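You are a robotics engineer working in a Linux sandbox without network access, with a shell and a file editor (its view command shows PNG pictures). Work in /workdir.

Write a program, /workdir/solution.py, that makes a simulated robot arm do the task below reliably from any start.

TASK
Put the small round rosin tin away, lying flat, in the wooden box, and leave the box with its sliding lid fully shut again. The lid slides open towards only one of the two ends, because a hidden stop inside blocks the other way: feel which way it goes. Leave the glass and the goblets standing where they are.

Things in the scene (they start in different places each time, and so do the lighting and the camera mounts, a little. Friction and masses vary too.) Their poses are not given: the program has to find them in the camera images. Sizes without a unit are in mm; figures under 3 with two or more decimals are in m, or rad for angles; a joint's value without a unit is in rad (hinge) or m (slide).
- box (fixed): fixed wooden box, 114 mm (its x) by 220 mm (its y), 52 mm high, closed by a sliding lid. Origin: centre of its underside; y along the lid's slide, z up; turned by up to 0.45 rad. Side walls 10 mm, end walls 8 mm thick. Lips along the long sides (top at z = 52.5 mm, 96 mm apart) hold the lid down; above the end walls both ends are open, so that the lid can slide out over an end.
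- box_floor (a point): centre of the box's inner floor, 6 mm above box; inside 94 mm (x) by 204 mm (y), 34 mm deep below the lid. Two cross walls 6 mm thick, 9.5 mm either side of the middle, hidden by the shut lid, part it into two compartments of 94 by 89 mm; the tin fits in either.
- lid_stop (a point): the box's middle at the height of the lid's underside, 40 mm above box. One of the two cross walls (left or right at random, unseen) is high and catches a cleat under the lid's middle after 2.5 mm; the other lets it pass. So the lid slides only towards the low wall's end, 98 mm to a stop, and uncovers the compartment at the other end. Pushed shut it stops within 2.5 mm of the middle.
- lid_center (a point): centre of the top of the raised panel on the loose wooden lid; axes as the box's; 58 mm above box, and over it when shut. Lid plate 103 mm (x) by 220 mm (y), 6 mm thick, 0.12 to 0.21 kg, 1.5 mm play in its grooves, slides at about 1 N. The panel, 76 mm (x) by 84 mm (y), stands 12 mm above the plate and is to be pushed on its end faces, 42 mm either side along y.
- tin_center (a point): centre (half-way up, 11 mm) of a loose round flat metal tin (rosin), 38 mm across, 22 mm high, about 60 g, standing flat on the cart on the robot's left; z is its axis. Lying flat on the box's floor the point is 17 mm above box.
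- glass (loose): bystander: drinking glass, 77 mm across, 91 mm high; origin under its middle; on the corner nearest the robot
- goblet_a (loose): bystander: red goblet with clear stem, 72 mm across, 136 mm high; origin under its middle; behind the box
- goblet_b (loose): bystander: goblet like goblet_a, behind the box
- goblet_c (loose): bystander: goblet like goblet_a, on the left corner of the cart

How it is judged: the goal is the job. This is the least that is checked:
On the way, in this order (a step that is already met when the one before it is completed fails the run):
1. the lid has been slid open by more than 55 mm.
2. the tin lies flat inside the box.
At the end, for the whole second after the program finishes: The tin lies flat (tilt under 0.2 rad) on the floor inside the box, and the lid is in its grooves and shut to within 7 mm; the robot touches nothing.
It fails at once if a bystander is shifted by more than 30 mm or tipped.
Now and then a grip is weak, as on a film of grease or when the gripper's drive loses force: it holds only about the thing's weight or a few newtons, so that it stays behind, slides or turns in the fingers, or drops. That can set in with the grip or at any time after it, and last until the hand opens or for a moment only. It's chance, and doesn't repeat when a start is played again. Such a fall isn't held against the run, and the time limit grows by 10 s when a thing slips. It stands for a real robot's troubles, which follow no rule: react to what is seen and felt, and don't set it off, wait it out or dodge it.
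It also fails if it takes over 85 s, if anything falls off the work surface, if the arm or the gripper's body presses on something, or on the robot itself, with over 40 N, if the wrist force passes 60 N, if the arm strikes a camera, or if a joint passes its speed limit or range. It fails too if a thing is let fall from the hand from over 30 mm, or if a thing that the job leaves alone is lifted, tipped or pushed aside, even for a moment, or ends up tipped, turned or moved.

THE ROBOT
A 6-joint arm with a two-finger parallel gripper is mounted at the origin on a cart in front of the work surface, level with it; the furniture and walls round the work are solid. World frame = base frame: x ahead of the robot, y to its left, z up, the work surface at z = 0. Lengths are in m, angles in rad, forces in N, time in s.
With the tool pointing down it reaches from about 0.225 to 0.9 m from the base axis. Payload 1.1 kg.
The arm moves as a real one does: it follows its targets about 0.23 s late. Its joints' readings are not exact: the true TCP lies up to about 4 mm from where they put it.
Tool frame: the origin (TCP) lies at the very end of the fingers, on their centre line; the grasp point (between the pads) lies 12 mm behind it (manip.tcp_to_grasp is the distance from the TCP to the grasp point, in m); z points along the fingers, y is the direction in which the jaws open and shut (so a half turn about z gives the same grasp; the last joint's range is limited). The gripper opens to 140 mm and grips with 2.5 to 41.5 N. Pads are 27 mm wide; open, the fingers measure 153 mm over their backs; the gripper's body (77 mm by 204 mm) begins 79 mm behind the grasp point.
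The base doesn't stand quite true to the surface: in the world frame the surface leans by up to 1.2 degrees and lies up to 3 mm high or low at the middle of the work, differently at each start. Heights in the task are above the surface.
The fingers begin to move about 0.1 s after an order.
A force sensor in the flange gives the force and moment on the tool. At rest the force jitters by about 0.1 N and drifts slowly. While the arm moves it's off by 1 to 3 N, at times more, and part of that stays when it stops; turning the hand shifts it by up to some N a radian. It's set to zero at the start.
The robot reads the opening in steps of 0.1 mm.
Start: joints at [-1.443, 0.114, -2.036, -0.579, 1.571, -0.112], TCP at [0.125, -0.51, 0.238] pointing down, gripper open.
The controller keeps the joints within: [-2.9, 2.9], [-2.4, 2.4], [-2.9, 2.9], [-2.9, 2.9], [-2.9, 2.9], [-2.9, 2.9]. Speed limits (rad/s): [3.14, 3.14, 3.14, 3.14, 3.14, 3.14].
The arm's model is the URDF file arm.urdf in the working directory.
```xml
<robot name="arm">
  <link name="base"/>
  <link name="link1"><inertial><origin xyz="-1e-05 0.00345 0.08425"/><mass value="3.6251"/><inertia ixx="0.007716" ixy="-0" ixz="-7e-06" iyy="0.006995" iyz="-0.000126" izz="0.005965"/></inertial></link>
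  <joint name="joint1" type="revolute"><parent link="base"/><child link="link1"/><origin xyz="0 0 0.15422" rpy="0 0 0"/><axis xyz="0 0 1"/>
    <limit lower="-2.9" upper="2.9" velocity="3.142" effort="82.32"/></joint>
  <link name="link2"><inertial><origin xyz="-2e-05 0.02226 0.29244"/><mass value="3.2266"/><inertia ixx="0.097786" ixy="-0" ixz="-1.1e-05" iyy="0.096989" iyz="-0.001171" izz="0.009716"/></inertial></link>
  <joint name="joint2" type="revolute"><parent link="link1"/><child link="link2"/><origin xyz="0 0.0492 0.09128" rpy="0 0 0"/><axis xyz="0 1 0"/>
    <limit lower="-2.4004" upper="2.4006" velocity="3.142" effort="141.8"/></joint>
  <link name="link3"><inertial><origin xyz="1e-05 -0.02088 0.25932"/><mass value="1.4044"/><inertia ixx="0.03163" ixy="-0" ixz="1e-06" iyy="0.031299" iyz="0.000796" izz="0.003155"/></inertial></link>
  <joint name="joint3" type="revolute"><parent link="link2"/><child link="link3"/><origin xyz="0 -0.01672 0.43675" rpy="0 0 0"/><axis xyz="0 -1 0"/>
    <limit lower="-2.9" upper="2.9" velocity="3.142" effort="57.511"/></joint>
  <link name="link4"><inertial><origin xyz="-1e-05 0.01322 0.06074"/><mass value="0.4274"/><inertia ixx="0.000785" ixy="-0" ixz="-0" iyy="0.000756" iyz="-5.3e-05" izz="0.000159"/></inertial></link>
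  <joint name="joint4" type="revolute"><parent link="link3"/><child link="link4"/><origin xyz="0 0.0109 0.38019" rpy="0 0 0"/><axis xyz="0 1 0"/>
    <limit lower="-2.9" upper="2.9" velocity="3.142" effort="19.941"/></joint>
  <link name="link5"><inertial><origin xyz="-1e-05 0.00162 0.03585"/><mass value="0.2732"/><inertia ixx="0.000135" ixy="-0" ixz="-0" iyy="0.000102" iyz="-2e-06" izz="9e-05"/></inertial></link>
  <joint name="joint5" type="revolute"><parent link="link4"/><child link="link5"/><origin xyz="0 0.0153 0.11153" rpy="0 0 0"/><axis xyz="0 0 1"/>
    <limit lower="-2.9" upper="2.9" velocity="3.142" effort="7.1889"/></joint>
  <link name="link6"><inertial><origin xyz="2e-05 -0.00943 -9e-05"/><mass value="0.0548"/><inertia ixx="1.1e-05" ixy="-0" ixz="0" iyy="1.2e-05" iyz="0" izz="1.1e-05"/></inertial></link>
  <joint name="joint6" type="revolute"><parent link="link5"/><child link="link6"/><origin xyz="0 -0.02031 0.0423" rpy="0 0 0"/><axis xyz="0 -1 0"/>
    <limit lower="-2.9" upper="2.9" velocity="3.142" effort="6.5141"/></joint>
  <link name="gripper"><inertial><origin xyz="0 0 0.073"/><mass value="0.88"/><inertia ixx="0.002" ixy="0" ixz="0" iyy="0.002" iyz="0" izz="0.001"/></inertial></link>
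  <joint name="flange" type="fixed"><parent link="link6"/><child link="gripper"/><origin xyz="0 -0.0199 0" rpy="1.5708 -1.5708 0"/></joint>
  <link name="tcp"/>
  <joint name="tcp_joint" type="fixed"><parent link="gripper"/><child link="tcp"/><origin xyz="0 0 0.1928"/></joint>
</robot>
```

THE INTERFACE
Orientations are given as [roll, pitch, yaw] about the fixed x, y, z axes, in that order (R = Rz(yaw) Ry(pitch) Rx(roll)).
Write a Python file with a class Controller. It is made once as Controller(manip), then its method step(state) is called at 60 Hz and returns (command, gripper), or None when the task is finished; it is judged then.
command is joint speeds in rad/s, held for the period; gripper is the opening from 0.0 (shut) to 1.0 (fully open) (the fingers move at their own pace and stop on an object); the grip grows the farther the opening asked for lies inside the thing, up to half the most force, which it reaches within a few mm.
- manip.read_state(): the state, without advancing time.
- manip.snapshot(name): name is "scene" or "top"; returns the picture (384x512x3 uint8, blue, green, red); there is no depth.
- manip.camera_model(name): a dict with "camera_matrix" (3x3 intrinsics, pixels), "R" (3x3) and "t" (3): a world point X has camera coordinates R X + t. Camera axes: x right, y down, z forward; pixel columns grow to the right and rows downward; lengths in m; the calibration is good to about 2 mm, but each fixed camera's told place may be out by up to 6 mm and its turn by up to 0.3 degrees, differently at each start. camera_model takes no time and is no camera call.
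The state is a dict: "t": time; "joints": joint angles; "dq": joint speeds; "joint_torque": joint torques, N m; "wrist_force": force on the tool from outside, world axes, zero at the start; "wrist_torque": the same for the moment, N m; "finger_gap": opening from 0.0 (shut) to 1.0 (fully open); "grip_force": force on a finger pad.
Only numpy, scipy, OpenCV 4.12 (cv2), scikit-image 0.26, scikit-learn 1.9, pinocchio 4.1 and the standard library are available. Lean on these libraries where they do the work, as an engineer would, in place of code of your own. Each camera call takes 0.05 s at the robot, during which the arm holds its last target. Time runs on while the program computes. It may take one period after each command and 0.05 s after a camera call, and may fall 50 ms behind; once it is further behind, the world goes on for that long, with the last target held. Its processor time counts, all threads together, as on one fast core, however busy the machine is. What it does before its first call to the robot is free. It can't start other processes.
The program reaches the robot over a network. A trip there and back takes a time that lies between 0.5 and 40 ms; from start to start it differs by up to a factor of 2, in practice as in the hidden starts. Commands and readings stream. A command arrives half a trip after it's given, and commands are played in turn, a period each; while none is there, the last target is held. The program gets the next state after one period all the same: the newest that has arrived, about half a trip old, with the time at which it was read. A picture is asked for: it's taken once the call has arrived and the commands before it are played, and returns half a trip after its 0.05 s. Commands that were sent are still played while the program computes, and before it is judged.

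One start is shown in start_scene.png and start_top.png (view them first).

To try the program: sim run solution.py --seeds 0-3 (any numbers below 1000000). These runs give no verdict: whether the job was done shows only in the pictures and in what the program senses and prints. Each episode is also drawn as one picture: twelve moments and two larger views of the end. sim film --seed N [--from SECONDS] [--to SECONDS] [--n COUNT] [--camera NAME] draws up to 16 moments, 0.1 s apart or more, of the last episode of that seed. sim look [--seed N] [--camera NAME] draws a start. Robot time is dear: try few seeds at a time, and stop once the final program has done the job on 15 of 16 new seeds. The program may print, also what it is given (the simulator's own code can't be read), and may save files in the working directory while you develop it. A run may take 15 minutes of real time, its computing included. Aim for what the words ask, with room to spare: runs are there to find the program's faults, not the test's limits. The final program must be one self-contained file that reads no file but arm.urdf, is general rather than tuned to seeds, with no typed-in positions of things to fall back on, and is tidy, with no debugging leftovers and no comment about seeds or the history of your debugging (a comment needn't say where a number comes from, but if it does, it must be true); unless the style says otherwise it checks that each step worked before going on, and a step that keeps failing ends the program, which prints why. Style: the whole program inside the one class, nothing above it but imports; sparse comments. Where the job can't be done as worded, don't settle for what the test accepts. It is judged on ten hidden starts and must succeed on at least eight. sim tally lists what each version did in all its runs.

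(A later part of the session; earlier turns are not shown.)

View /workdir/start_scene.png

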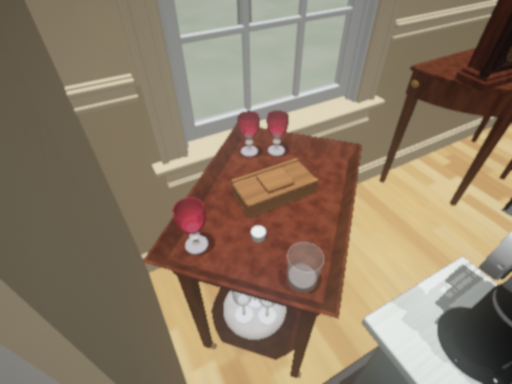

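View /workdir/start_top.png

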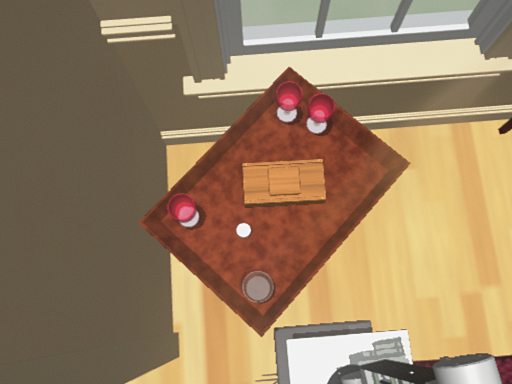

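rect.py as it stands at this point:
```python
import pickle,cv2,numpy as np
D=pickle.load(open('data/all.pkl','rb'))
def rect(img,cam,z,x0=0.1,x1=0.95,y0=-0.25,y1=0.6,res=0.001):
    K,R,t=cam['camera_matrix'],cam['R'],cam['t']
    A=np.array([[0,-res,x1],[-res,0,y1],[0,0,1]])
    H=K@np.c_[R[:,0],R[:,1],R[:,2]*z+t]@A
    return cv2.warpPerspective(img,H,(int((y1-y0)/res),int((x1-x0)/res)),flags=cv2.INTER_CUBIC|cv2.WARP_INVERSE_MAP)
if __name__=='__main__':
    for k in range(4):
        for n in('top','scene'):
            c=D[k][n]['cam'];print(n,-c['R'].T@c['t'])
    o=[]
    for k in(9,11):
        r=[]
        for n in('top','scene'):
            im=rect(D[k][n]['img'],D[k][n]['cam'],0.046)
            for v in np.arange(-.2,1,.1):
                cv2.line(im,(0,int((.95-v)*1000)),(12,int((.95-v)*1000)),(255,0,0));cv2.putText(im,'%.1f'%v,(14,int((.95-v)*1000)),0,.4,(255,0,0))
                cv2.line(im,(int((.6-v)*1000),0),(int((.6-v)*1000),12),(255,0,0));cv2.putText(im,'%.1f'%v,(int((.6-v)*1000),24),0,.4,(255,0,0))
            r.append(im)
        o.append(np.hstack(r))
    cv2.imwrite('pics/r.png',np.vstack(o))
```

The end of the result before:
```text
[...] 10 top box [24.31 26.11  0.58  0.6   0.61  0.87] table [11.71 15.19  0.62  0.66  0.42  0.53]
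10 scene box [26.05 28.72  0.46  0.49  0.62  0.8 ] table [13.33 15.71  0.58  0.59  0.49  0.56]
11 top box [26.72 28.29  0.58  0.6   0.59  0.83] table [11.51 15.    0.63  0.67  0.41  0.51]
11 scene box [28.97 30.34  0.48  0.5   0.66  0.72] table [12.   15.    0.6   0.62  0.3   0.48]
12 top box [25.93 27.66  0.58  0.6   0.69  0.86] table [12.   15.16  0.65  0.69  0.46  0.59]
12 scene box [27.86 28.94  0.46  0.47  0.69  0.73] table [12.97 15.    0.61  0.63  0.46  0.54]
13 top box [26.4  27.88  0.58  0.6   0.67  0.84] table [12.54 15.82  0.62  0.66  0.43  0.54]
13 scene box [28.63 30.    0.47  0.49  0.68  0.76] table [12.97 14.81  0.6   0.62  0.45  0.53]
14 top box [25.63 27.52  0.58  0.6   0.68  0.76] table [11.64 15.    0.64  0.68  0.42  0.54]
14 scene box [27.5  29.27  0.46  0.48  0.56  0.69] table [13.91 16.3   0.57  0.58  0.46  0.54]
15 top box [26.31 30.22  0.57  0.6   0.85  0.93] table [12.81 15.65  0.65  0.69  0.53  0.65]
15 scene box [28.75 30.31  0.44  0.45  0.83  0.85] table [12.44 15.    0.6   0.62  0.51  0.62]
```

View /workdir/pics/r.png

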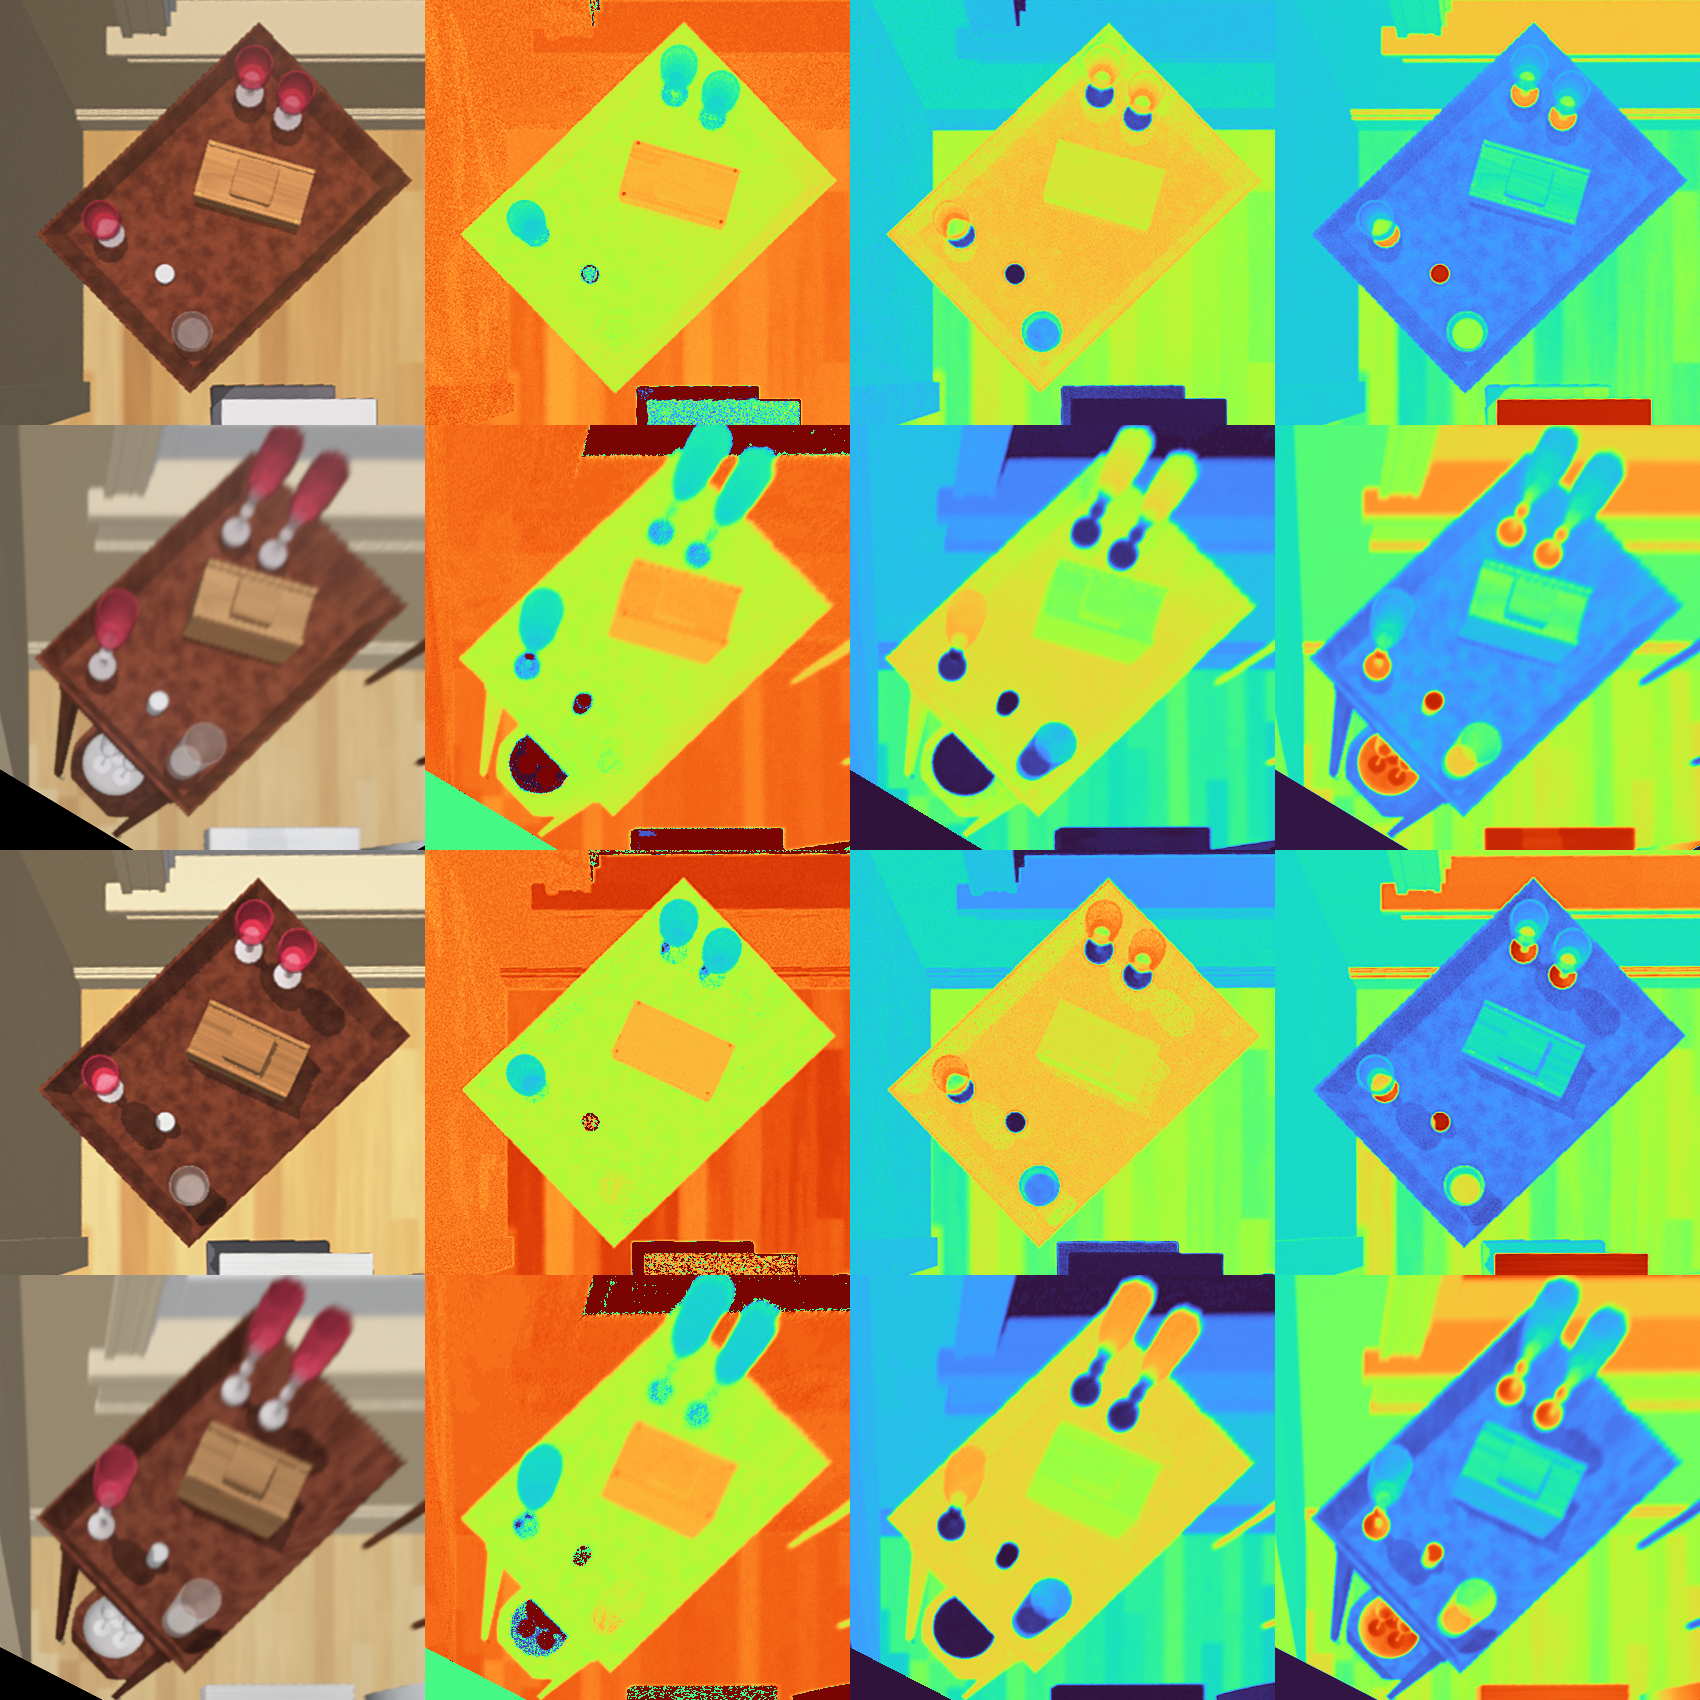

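```bash
cd /workdir; cat > vis.py <<'E'
from rect import *
import time
from scipy.optimize import least_squares
from scipy.spatial import ConvexHull
from skimage.measure import label,regionprops
def proj(c,X):
    p=(X@c['R'].T+c['t'])@c['camera_matrix'].T; return p[...,:2]/p[...,2:]
def back(c,px,z):
    o=-c['R'].T@c['t']; d=np.c_[np.atleast_2d(px),np.ones(len(np.atleast_2d(px)))]@np.linalg.inv(c['camera_matrix']).T@c['R']
    return o+d*((z-o[2])/d[:,2:])
def outline(m):
    from skimage.measure import find_contours
    return max(find_contours(m.astype(float),.5),key=len)[:,::-1]
def res(c,pts,X):
    e=ConvexHull(proj(c,X)).equations
    return (pts@e[:,:2].T+e[:,2]).max(1)
def boxm(p):
    P=np.array([[sx*x,sy*.11,z] for x,z in((.057,0),(.057,.0525)) for sx in(-1,1) for sy in(-1,1)])
    c,s=np.cos(p[2]),np.sin(p[2]);return P@np.array([[c,s,0],[-s,c,0],[0,0,1]])+[p[0],p[1],0]
a=np.linspace(0,2*np.pi,24,endpoint=False)
def tinm(p): return np.array([[p[0]+.019*np.cos(t),p[1]+.019*np.sin(t),z] for t in a for z in(0,.022)])
for k in D:
  out=[]
  for n in('top','scene'):
    c=D[k][n]['cam'];im=D[k][n]['img']
    hsv=cv2.cvtColor(im.astype(np.float32)/255,cv2.COLOR_BGR2HSV);h=(hsv[...,0]+180)%360-180;s=hsv[...,1]
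    red=cv2.morphologyEx(((h>3)&(h<20)&(s>.4)).astype(np.uint8),cv2.MORPH_OPEN,np.ones((5,5)))
    r=max(regionprops(label(red)),key=lambda r:r.area)
    tray=np.zeros_like(red);cv2.fillConvexPoly(tray,cv2.convexHull(r.coords[:,::-1].astype(np.int32)),1);tray=cv2.erode(tray,np.ones((5,5)))>0
    L=label(tray&(h>21)&(h<40)&(s>.3));r=max(regionprops(L),key=lambda r:r.area)
    pts=outline(L==r.label);w=back(c,pts,.04)[:,:2]
    (cx,cy),(w_,h_),an=cv2.minAreaRect(w.astype(np.float32));an=np.radians(an+(90 if w_>h_ else 0));an=(an+np.pi/2)%np.pi-np.pi/2
    f=least_squares(lambda p:res(c,pts,boxm(p))-p[3],[cx,cy,an,0],loss='soft_l1',f_scale=.5,x_scale=[.001,.001,.01,1])
    L=label(tray&(s<.3)&(hsv[...,2]>.3));best=[]
    for r in regionprops(L):
        if r.area<60:continue
        pts=outline(L==r.label);w=back(c,pts,.011).mean(0)
        g=least_squares(lambda p:res(c,pts,tinm(p))-p[2],[w[0],w[1],0],x_scale=[.001,.001,1])
        best.append((np.sqrt(np.mean((g.fun+g.x[2])**2)),*g.x))
    best.sort()
    out.append(np.r_[f.x[:3]*1000,np.array(best[0][1:3])*1000,f.x[3],f.fun.std(),best[0][0],best[0][3],best[1][0]])
  np.set_printoptions(precision=1,suppress=True,linewidth=200)
  print(k,out[0][:5],(out[1]-out[0])[:5],out[0][5:],out[1][5:])
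E
python3 vis.py
```

```text
0 [ 591.1   87.1 -448.4  427.1  235.7] [-6.5 -1.5 -3.2 -5.8 -4. ] [0.1 0.3 0.5 0.4 2.6] [0.1 0.4 0.8 0.8 2.6]
1 [576.3 144.2 -23.8 411.8 236.6] [ 4.3 -4.   4.6  6.5 -7. ] [-0.   0.4  0.4  0.3  2.5] [-0.1  0.5  0.7  0.5  3.1]
2 [ 573.2   90.7 -413.5  435.6  243.5] [-12.1   9.5  -9.9 -11.1   5.4] [0.2 0.4 0.5 0.3 2.5] [0.1 0.4 0.7 0.6 3.1]
3 [ 559.6   82.2 -187.7  427.6  259. ] [ 1.2  6.5 -2.4  0.2  6.8] [-0.2  0.3  0.4  0.1  2.6] [-0.1  0.5  0.5  0.4  3.3]
4 [ 596.2  106.7 -417.4  436.9  228.8] [10.7 -2.7 17.5  8.3 -4.6] [-0.1  0.5  0.4  0.3  2.5] [0.2 0.4 0.6 0.5 3. ]
5 [ 593.   125.6 -328.   419.4  262. ] [ 7.7  2.9 -2.2  6.2 -0.7] [-0.2  0.4  0.3  0.2  2.4] [-0.1  0.4  0.6  0.4  3.3]
6 [ 584.8   92.8 -279.1  407.2  273.5] [ 7.  -0.1  1.2  7.6 -0.4] [0.2 0.4 0.4 0.3 2.4] [0.5 0.5 0.8 0.7 3.1]
7 [ 589.2  132.6 -351.1  437.4  259. ] [ -6.1   2.  -16.   -5.3  -0.1] [-0.1  0.4  0.4  0.2  2.6] [-0.   0.4  0.6  0.5  3.4]
8 [571.5 137.6 -96.3 425.  255.3] [ 8.7 -0.7  3.8  7.7 -0.6] [-0.1  0.4  0.4  0.3  2.5] [-0.   0.4  0.7  0.6  3.1]
9 [606.   93.3 -98.3 438.  238.2] [-10.4  -0.    1.6  -9.3  -0.8] [0.1 0.4 0.4 0.3 2.4] [-0.   0.6  0.7  0.5  2.9]
10 [ 603.1   86.9 -386.3  433.7  227.4] [ 2.8 -1.   0.8  3.3 -3. ] [-0.1  0.3  0.4  0.3  2.5] [0.  0.4 0.7 0.7 2.9]
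11 [ 552.6  103.6 -434.7  412.2  271.1] [ 3.   2.5 12.2  0.8  1.9] [-0.   0.3  0.4  0.3  2.5] [0.4 0.4 0.7 0.7 2.8]
12 [ 568.1  138.9 -372.9  442.2  237.4] [ 4.  -6.2  8.4  0.2 -6.4] [-0.1  0.5  0.4  0.3  2.5] [0.2 0.3 0.7 0.6 3.1]
13 [ 603.5  131.1 -335.2  406.2  274.4] [-4.7 -1.6  1.6 -4.7 -4.1] [0.1 0.3 0.5 0.4 2.6] [0.1 0.3 0.8 0.7 3.4]
14 [596.1 103.2 -58.2 425.9 290.3] [ 2.3 -3.5 -2.5  1.1 -2.4] [0.  0.4 0.3 0.2 2.5] [0.1 0.5 0.7 0.6 2.5]
15 [ 587.8  129.1 -431.   406.3  256.2] [ -6.   -2.1 -17.9  -4.3  -5.5] [-0.1  0.5  0.3  0.2  2.3] [-0.1  0.4  0.5  0.4  3.1]
```

```bash
cd /workdir; cat > exp1.py <<'E'
import numpy as np, pinocchio as pin, pickle
class Controller:
    DT=1/60
    def __init__(s,m):
        s.m=m; s.model=pin.buildModelFromUrdf('arm.urdf'); s.data=s.model.createData(); s.f=s.model.getFrameId('tcp')
        s.g=s.run(); s.q=None; s.gap=.14; s.log=[]; s.tag=''; s.pics={}
    def fk(s,q):
        pin.framesForwardKinematics(s.model,s.data,q); return s.data.oMf[s.f].copy()
    def step(s,st):
        s.st=st
        if s.q is None:
            s.q=st['joints'].copy(); T=s.fk(s.q); s.p=np.r_[T.translation,np.arctan2(T.rotation[1,0],T.rotation[0,0])]; print(T,s.p)
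        try: next(s.g)
        except StopIteration:
            pickle.dump((s.log,s.pics),open('data/exp1.pkl','wb')); return None
        q=s.q.copy(); R=pin.rpy.rpyToMatrix(np.pi,0,s.p[3])
        for _ in range(2):
            T=s.fk(q); e=np.r_[s.p[:3]-T.translation,pin.log3(R@T.rotation.T)]
            q+=np.linalg.solve(pin.computeFrameJacobian(s.model,s.data,q,s.f,pin.LOCAL_WORLD_ALIGNED),e)
        v=np.clip((q-s.q)/s.DT,-2,2); s.q+=v*s.DT
        s.log.append(dict(st,p=s.p.copy(),x=s.fk(st['joints']).translation,tag=s.tag,qt=s.q.copy(),gc=s.gap))
        return v,s.gap/.14
    def move(s,p,T):
        a=s.p.copy();n=int(T*60)
        for i in range(1,n+1):
            u=i/n; s.p=a+(np.array(p)-a)*u**3*(10-15*u+6*u*u); yield
    def wait(s,T):
        for _ in range(int(T*60)): yield
    def guard(s,d,v,lim,mx):
        f0=s.st['wrist_force'].copy();d=np.array(d)
        for i in range(int(mx/v*60)):
            if -(s.st['wrist_force']-f0)@d>lim: return True
            s.p[:3]+=d*v/60; yield
    def snap(s,k): s.pics[k]={n:s.m.snapshot(n) for n in('top','scene')}
    def run(s):
        b=np.array([.588,.0865]);yaw=-.449
        y=s.p[3]+((yaw-s.p[3]+np.pi/2)%np.pi-np.pi/2); print(y)
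        y=yaw
        ey=np.array([-np.sin(yaw),np.cos(yaw),0])
        s.gap=.116
        yield from s.move([*b,.2,y],2.5); yield from s.wait(.5); s.snap(0)
        yield from s.move([*b,.062,y],1.2); yield from s.wait(.6)
        s.tag='down'; yield from s.guard([0,0,-1],.01,3,.03); yield from s.wait(.8); s.snap(1)
        s.tag='up'; z=s.fk(s.st['joints']).translation[2]
        yield from s.move([*b,z+.004,y],.3); yield from s.wait(.6)
        for sg in(1,-1):
            s.tag='push%d'%sg; yield from s.guard(ey*sg,.015,6,.16); yield from s.wait(.8); s.snap(3+sg)
            if sg==1:
                yield from s.move(s.p-np.r_[ey,0]*.01,.3);yield from s.wait(.6)
        yield from s.move(s.p+np.r_[ey,0]*.01,.3)
        yield from s.move(s.p+[0,0,.12,0],1);s.gap=0;yield from s.wait(2);s.snap(5)
E
sim run exp1.py --seeds 0
cat > plot.py <<'E'
import pickle,numpy as np,cv2,sys
def plot(t,series,fn,W=1600,H=230):
    out=[]
    for name,Y in series:
        Y=np.array(Y).reshape(len(t),-1);im=np.full((H,W,3),255,np.uint8);lo,hi=Y.min(),Y.max()+1e-9
        X=(t-t[0])/(t[-1]-t[0])*(W-70)+60
        for k in range(int(t[0])+1,int(t[-1])+1):
            x=int((k-t[0])/(t[-1]-t[0])*(W-70)+60);cv2.line(im,(x,0),(x,H),(230,230,230));cv2.putText(im,str(k),(x,H-2),0,.35,0)
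        for v in np.linspace(lo,hi,7):
            y=int(H-15-(v-lo)/(hi-lo)*(H-30));cv2.line(im,(60,y),(W,y),(230,230,230));cv2.putText(im,'%.3g'%v,(0,y),0,.4,0)
        for j in range(Y.shape[1]):
            cv2.polylines(im,[np.c_[X,H-15-(Y[:,j]-lo)/(hi-lo)*(H-30)].astype(np.int32)],False,[(0,0,255),(0,160,0),(255,0,0),(0,0,0)][j%4])
        cv2.putText(im,name,(70,12),0,.5,0);out.append(im)
    cv2.imwrite(fn,np.vstack(out))
if __name__=='__main__':
    L,P=pickle.load(open(sys.argv[1],'rb'));g=lambda k:np.array([l[k] for l in L])
    plot(g('t'),[('x',g('x')),('err mm',np.clip((g('p')[:,:3]-g('x'))*1000,-10,10)),('F',g('wrist_force')),('M',g('wrist_torque')),('gap',np.c_[g('finger_gap')*140,g('gc')*1000]),('grip',g('grip_force'))],'pics/p.png')
    if P: cv2.imwrite('pics/q.png',np.vstack([np.hstack([P[k][n][30:330,120:420] for k in P]) for n in('top','scene')]))
E
python3 plot.py data/exp1.pkl
```

View /workdir/pics/p.png

View /workdir/pics/q.png

```text
seed 0: ran (32.38 s)
  peaks (forces smoothed over 0.04 s; joint_speed as a share of its limit): {'wrist_N': 19.3, 'joint_speed': 0.42}
  printed:
      R =
        0.237505    -0.971386 -0.000362802
       -0.971382    -0.237505   0.00287897
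     -0.00288276 -0.000331351    -0.999996
      p =  0.124594 -0.509188  0.237373
     [ 0.12459365 -0.50918758  0.23737303 -1.33099853]
    -0.44900000000000007
seed 0 drawn, picture: /workdir/pics/film_19_0.png
1 run
```

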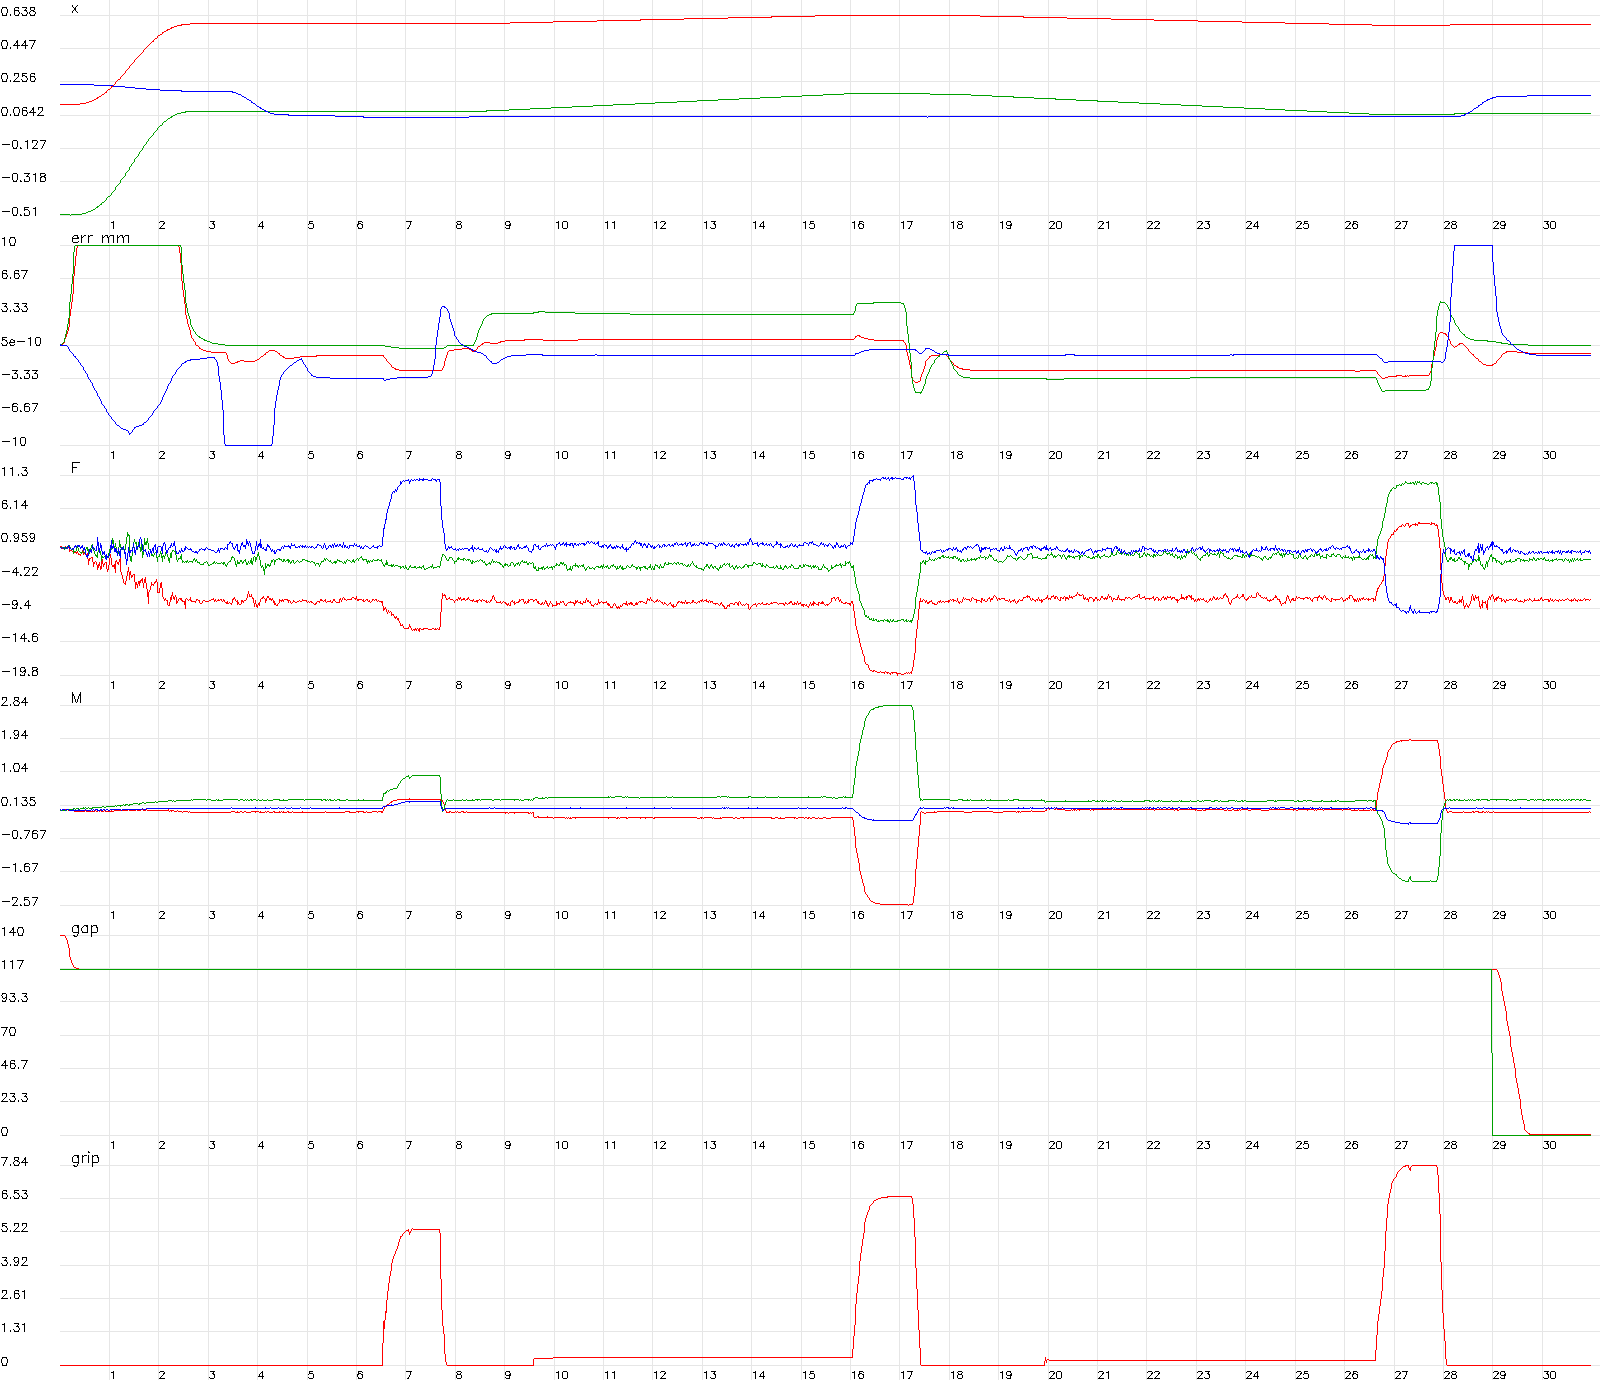

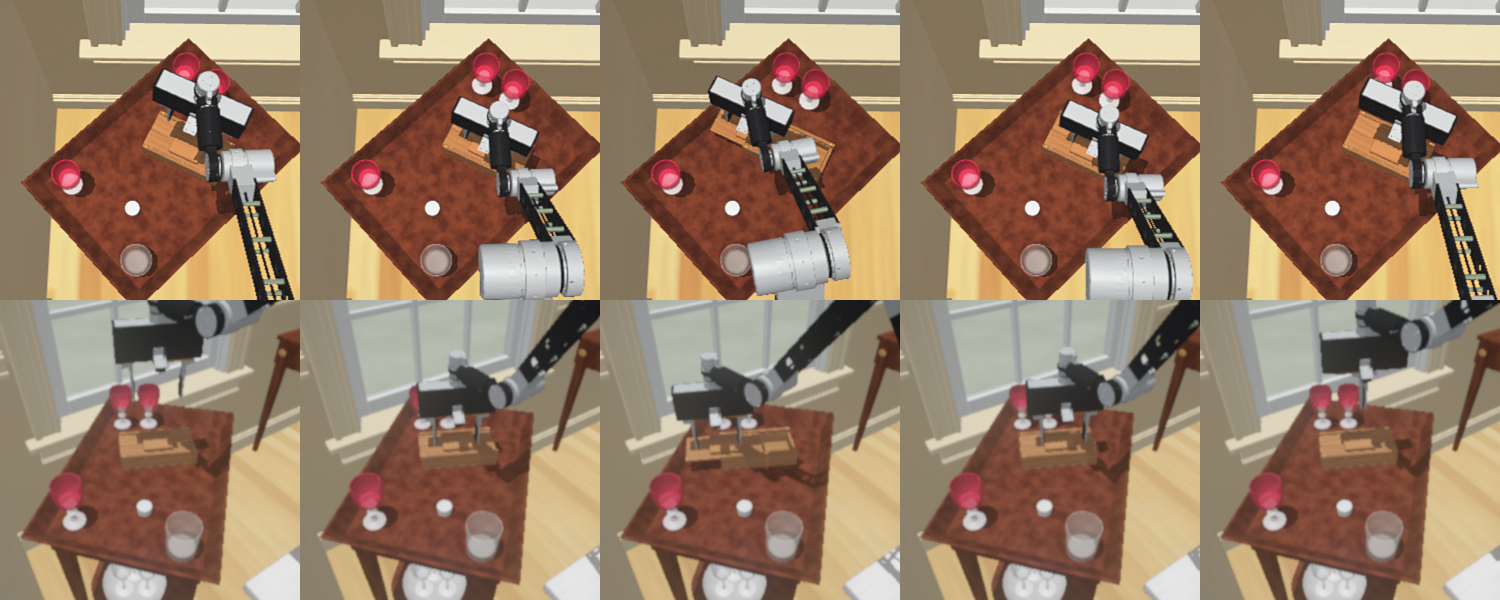

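View /workdir/pics/film_19_0.png

```bash
cd /workdir; python3 - <<'E'
import pickle,cv2,numpy as np
L,P=pickle.load(open('data/exp1.pkl','rb'))
z=lambda a:cv2.resize(a,None,fx=4,fy=4,interpolation=cv2.INTER_CUBIC)
cv2.imwrite('pics/q.png',np.vstack([np.hstack([z(P[k]['scene'][30:220,180:340]) for k in (0,4,5)]),np.hstack([z(P[k]['top'][70:230,200:360]) for k in (0,4,5)])]))
ey=np.array([np.sin(.449),np.cos(.449),0]);b=np.array([.588,.0865,0])
np.set_printoptions(precision=2,suppress=True)
for l in L:
    t=l['t']
    if 6.4<t<6.75 or 9.5<t<9.62 or 15.95<t<16.3 or 19.8<t<19.95 or 26.5<t<26.9: print('%.2f'%t,'y %.1f %.1f z %.1f %.1f'%((l['p'][:3]-b)@ey*1e3,(l['x']-b)@ey*1e3,l['p'][2]*1e3,l['x'][2]*1e3),l['wrist_force'],'%.2f'%l['grip_force'])
E
```

View /workdir/pics/q.png

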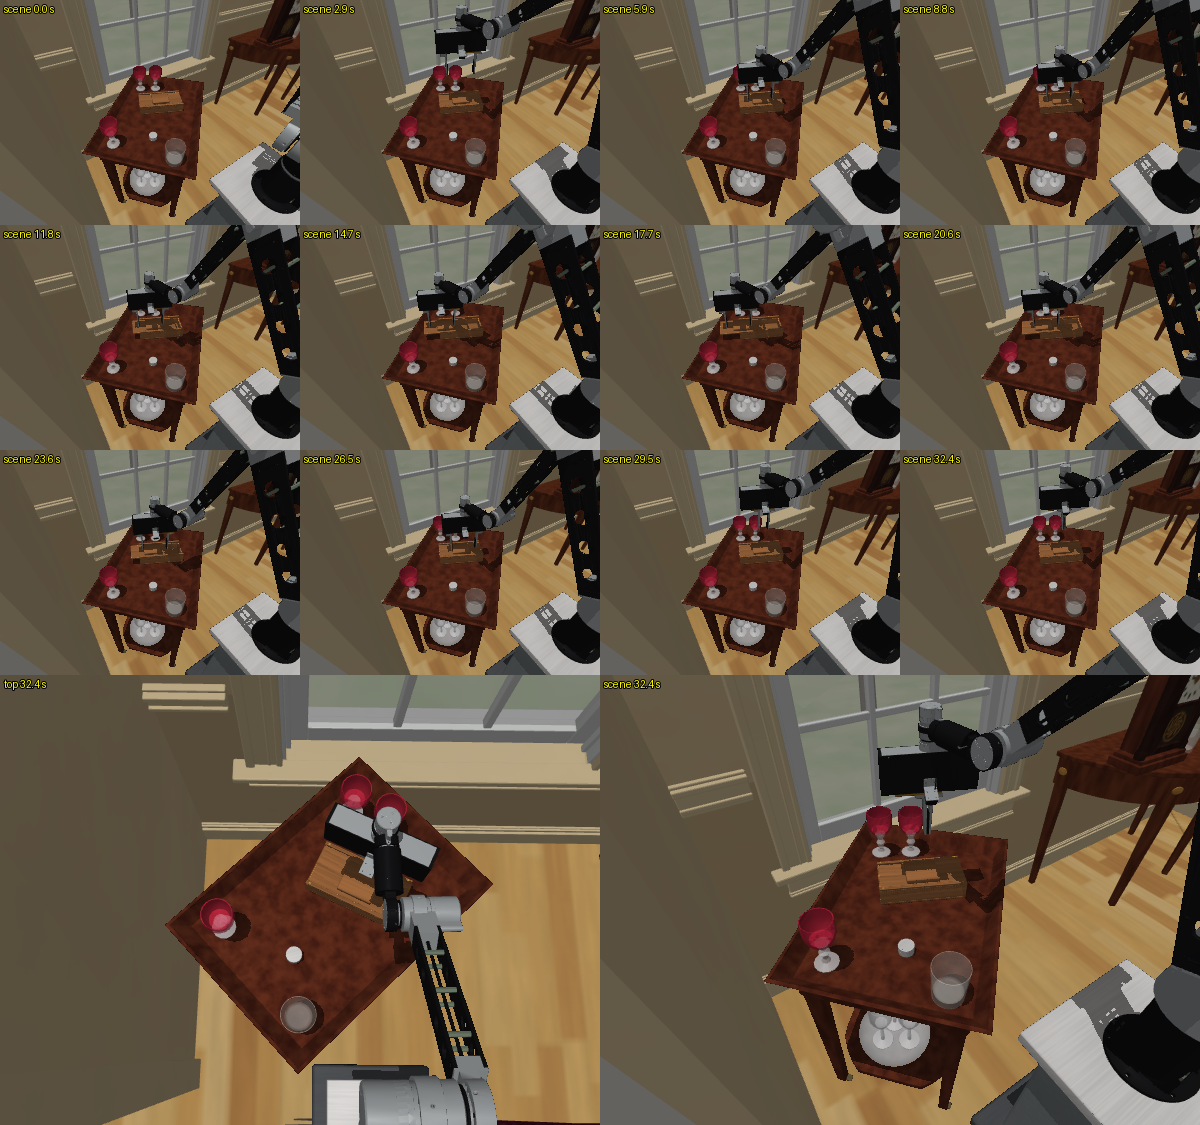

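```text
6.42 y 0.0 0.5 z 46.7 50.0 [-8.3  -1.81 -0.08] 0.00
6.43 y 0.0 0.5 z 46.5 49.9 [-8.28 -1.99  0.2 ] 0.00
6.45 y 0.0 0.5 z 46.3 49.7 [-8.16 -1.77  0.18] 0.00
6.47 y 0.0 0.5 z 46.2 49.5 [-8.41 -1.97  0.41] 0.00
6.48 y 0.0 0.5 z 46.0 49.3 [-8.35 -1.93  0.28] 0.00
6.50 y 0.0 0.5 z 45.8 49.2 [-8.31 -1.84  0.26] 0.00
6.52 y 0.0 0.5 z 45.7 49.0 [-8.43 -2.19  0.16] 0.00
6.53 y 0.0 0.5 z 45.5 48.9 [-8.34 -2.27  0.43] 0.00
6.55 y 0.0 0.5 z 45.3 48.7 [-9.67 -2.72  2.94] 1.72
6.57 y 0.0 0.6 z 45.2 48.7 [-9.6  -2.86  3.07] 1.41
6.58 y 0.0 0.7 z 45.2 48.7 [-9.34 -2.38  4.34] 2.10
6.60 y 0.0 0.7 z 45.2 48.7 [-9.81 -2.62  4.43] 2.07
6.62 y 0.0 0.8 z 45.2 48.6 [-9.54 -2.01  4.82] 2.27
6.63 y 0.0 0.8 z 45.2 48.6 [-10.2   -2.45   5.85] 2.79
6.65 y 0.0 0.9 z 45.2 48.6 [-9.81 -2.68  6.05] 3.01
6.67 y 0.0 1.0 z 45.2 48.6 [-9.99 -2.8   6.85] 3.40
6.68 y 0.0 1.0 z 45.2 48.6 [-9.83 -2.77  7.39] 3.60
6.70 y 0.0 1.1 z 45.2 48.5 [-10.    -2.62   7.79] 3.77
6.72 y 0.0 1.1 z 45.2 48.5 [-10.46  -2.9    8.08] 3.95
6.73 y 0.0 1.2 z 45.2 48.5 [-10.29  -2.84   8.38] 4.07
9.51 y 17.0 13.9 z 52.4 53.4 [-8.25 -2.32 -0.56] 0.00
9.53 y 17.2 14.2 z 52.4 53.4 [-8.08 -2.42 -0.5 ] 0.00
9.54 y 17.5 14.4 z 52.4 53.4 [-8.08 -2.5  -0.7 ] 0.00
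9.56 y 17.7 14.7 z 52.4 53.4 [-8.05 -2.35 -0.26] 0.00
9.57 y 18.0 14.9 z 52.4 53.4 [-8.23 -2.5  -0.34] 0.00
9.59 y 18.2 15.1 z 52.4 53.4 [-8.27 -2.92  0.19] 0.22
9.61 y 18.5 15.4 z 52.4 53.4 [-8.15 -3.23  0.46] 0.25
15.96 y 113.7 110.8 z 52.4 53.5 [-8.6  -2.44  0.3 ] 0.29
15.97 y 114.0 111.0 z 52.4 53.5 [-8.7  -2.16  0.36] 0.30
15.99 y 114.2 111.3 z 52.4 53.5 [-8.91 -2.55  0.6 ] 0.29
16.01 y 114.5 111.5 z 52.4 53.5 [-8.83 -2.44  0.79] 0.29
16.02 y 114.7 111.8 z 52.4 53.5 [-8.41 -3.07  0.61] 0.29
16.04 y 115.0 112.0 z 52.4 53.5 [-8.34 -3.12  0.55] 0.29
16.06 y 115.2 112.3 z 52.4 53.5 [-8.92 -2.77  1.33] 0.93
16.07 y 115.5 112.3 z 52.4 53.4 [-10.73  -4.26   2.34] 1.36
16.09 y 115.7 112.3 z 52.4 53.4 [-10.96  -4.59   3.34] 1.77
16.11 y 116.0 112.3 z 52.4 53.3 [-11.93  -5.35   3.84] 2.19
16.12 y 116.2 112.3 z 52.4 53.3 [-12.38  -5.85   4.3 ] 2.60
16.14 y 116.5 112.3 z 52.4 53.3 [-12.96  -6.4    4.86] 3.00
16.16 y 116.5 112.4 z 52.4 53.2 [-13.72  -6.86   5.31] 3.35
16.18 y 116.5 112.4 z 52.4 53.2 [-14.3   -7.43   6.  ] 3.64
16.19 y 116.5 112.4 z 52.4 53.2 [-14.26  -7.8    6.24] 3.92
16.21 y 116.5 112.4 z 52.4 53.1 [-15.27  -8.47   6.69] 4.22
16.23 y 116.5 112.4 z 52.4 53.1 [-15.49  -8.69   7.21] 4.52
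16.24 y 116.5 112.4 z 52.4 53.1 [-16.19  -9.2    7.99] 4.80
16.26 y 116.5 112.4 z 52.4 53.1 [-16.53  -9.35   8.35] 5.06
16.27 y 116.5 112.4 z 52.4 53.0 [-16.99  -9.79   8.91] 5.29
16.29 y 116.5 112.5 z 52.4 53.0 [-17.43 -10.1    9.13] 5.49
19.81 y 78.5 82.7 z 52.4 53.5 [-7.71 -1.61 -0.18] 0.00
19.82 y 78.2 82.4 z 52.4 53.5 [-8.25 -1.72 -0.18] 0.00
19.84 y 78.0 82.1 z 52.4 53.5 [-8.11 -1.61 -0.35] 0.00
19.86 y 77.7 81.9 z 52.4 53.5 [-8.09 -1.78 -0.1 ] 0.00
19.88 y 77.5 81.6 z 52.4 53.5 [-8.52 -1.84 -0.34] 0.00
19.89 y 77.2 81.4 z 52.4 53.5 [-8.31 -1.63 -0.03] 0.00
19.91 y 77.0 81.1 z 52.4 53.5 [-8.04 -1.73 -0.03] 0.00
19.93 y 76.7 80.9 z 52.4 53.5 [-7.98 -1.73  0.2 ] 0.00
19.94 y 76.5 80.7 z 52.4 53.5 [-7.93 -1.71 -0.27] 0.30
26.51 y -22.0 -18.0 z 52.4 53.4 [-7.97 -1.33 -0.33] 0.18
26.52 y -22.2 -18.2 z 52.4 53.4 [-8.06 -0.98 -0.54] 0.18
26.54 y -22.5 -18.5 z 52.4 53.4 [-7.84 -1.13 -0.48] 0.18
26.56 y -22.7 -18.7 z 52.4 53.4 [-7.91 -0.97 -0.58] 0.17
26.57 y -23.0 -19.0 z 52.4 53.4 [-7.88 -1.55 -0.47] 0.18
26.59 y -23.2 -19.2 z 52.4 53.4 [-8.39 -1.65 -0.24] 0.18
26.61 y -23.5 -19.5 z 52.4 53.4 [-8.   -1.52 -0.24] 0.18
26.62 y -23.7 -19.7 z 52.4 53.4 [-8.14 -1.64 -0.53] 0.18
26.64 y -24.0 -19.8 z 52.4 53.4 [-6.71 -0.23 -1.71] 1.01
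26.66 y -24.2 -19.9 z 52.4 53.5 [-6.74  0.81 -1.17] 1.32
26.68 y -24.5 -19.9 z 52.4 53.5 [-6.39  0.99 -1.57] 1.55
26.69 y -24.7 -20.0 z 52.4 53.6 [-6.26  1.64 -1.49] 1.86
26.71 y -25.0 -20.0 z 52.4 53.7 [-6.    1.92 -1.74] 2.14
26.73 y -25.2 -20.0 z 52.4 53.7 [-5.77  2.37 -1.39] 2.44
26.74 y -25.5 -20.0 z 52.4 53.8 [-5.6   2.92 -1.57] 2.74
26.76 y -25.7 -20.1 z 52.4 53.9 [-5.18  3.12 -1.79] 3.05
26.77 y -25.7 -20.1 z 52.4 54.0 [-5.02  3.98 -1.64] 3.33
26.79 y -25.7 -20.1 z 52.4 54.1 [-5.    4.4  -1.67] 3.54
26.81 y -25.7 -20.2 z 52.4 54.2 [-3.9   4.8  -2.84] 4.07
26.82 y -25.7 -20.2 z 52.4 54.2 [-1.98  5.79 -5.09] 4.89
26.84 y -25.7 -20.2 z 52.4 54.2 [-0.64  6.69 -6.62] 5.57
26.86 y -25.7 -20.2 z 52.4 54.2 [ 0.15  7.23 -7.23] 5.91
26.88 y -25.7 -20.2 z 52.4 54.1 [ 0.75  7.54 -7.61] 6.18
26.89 y -25.7 -20.2 z 52.4 54.1 [ 1.18  8.21 -8.1 ] 6.43
```

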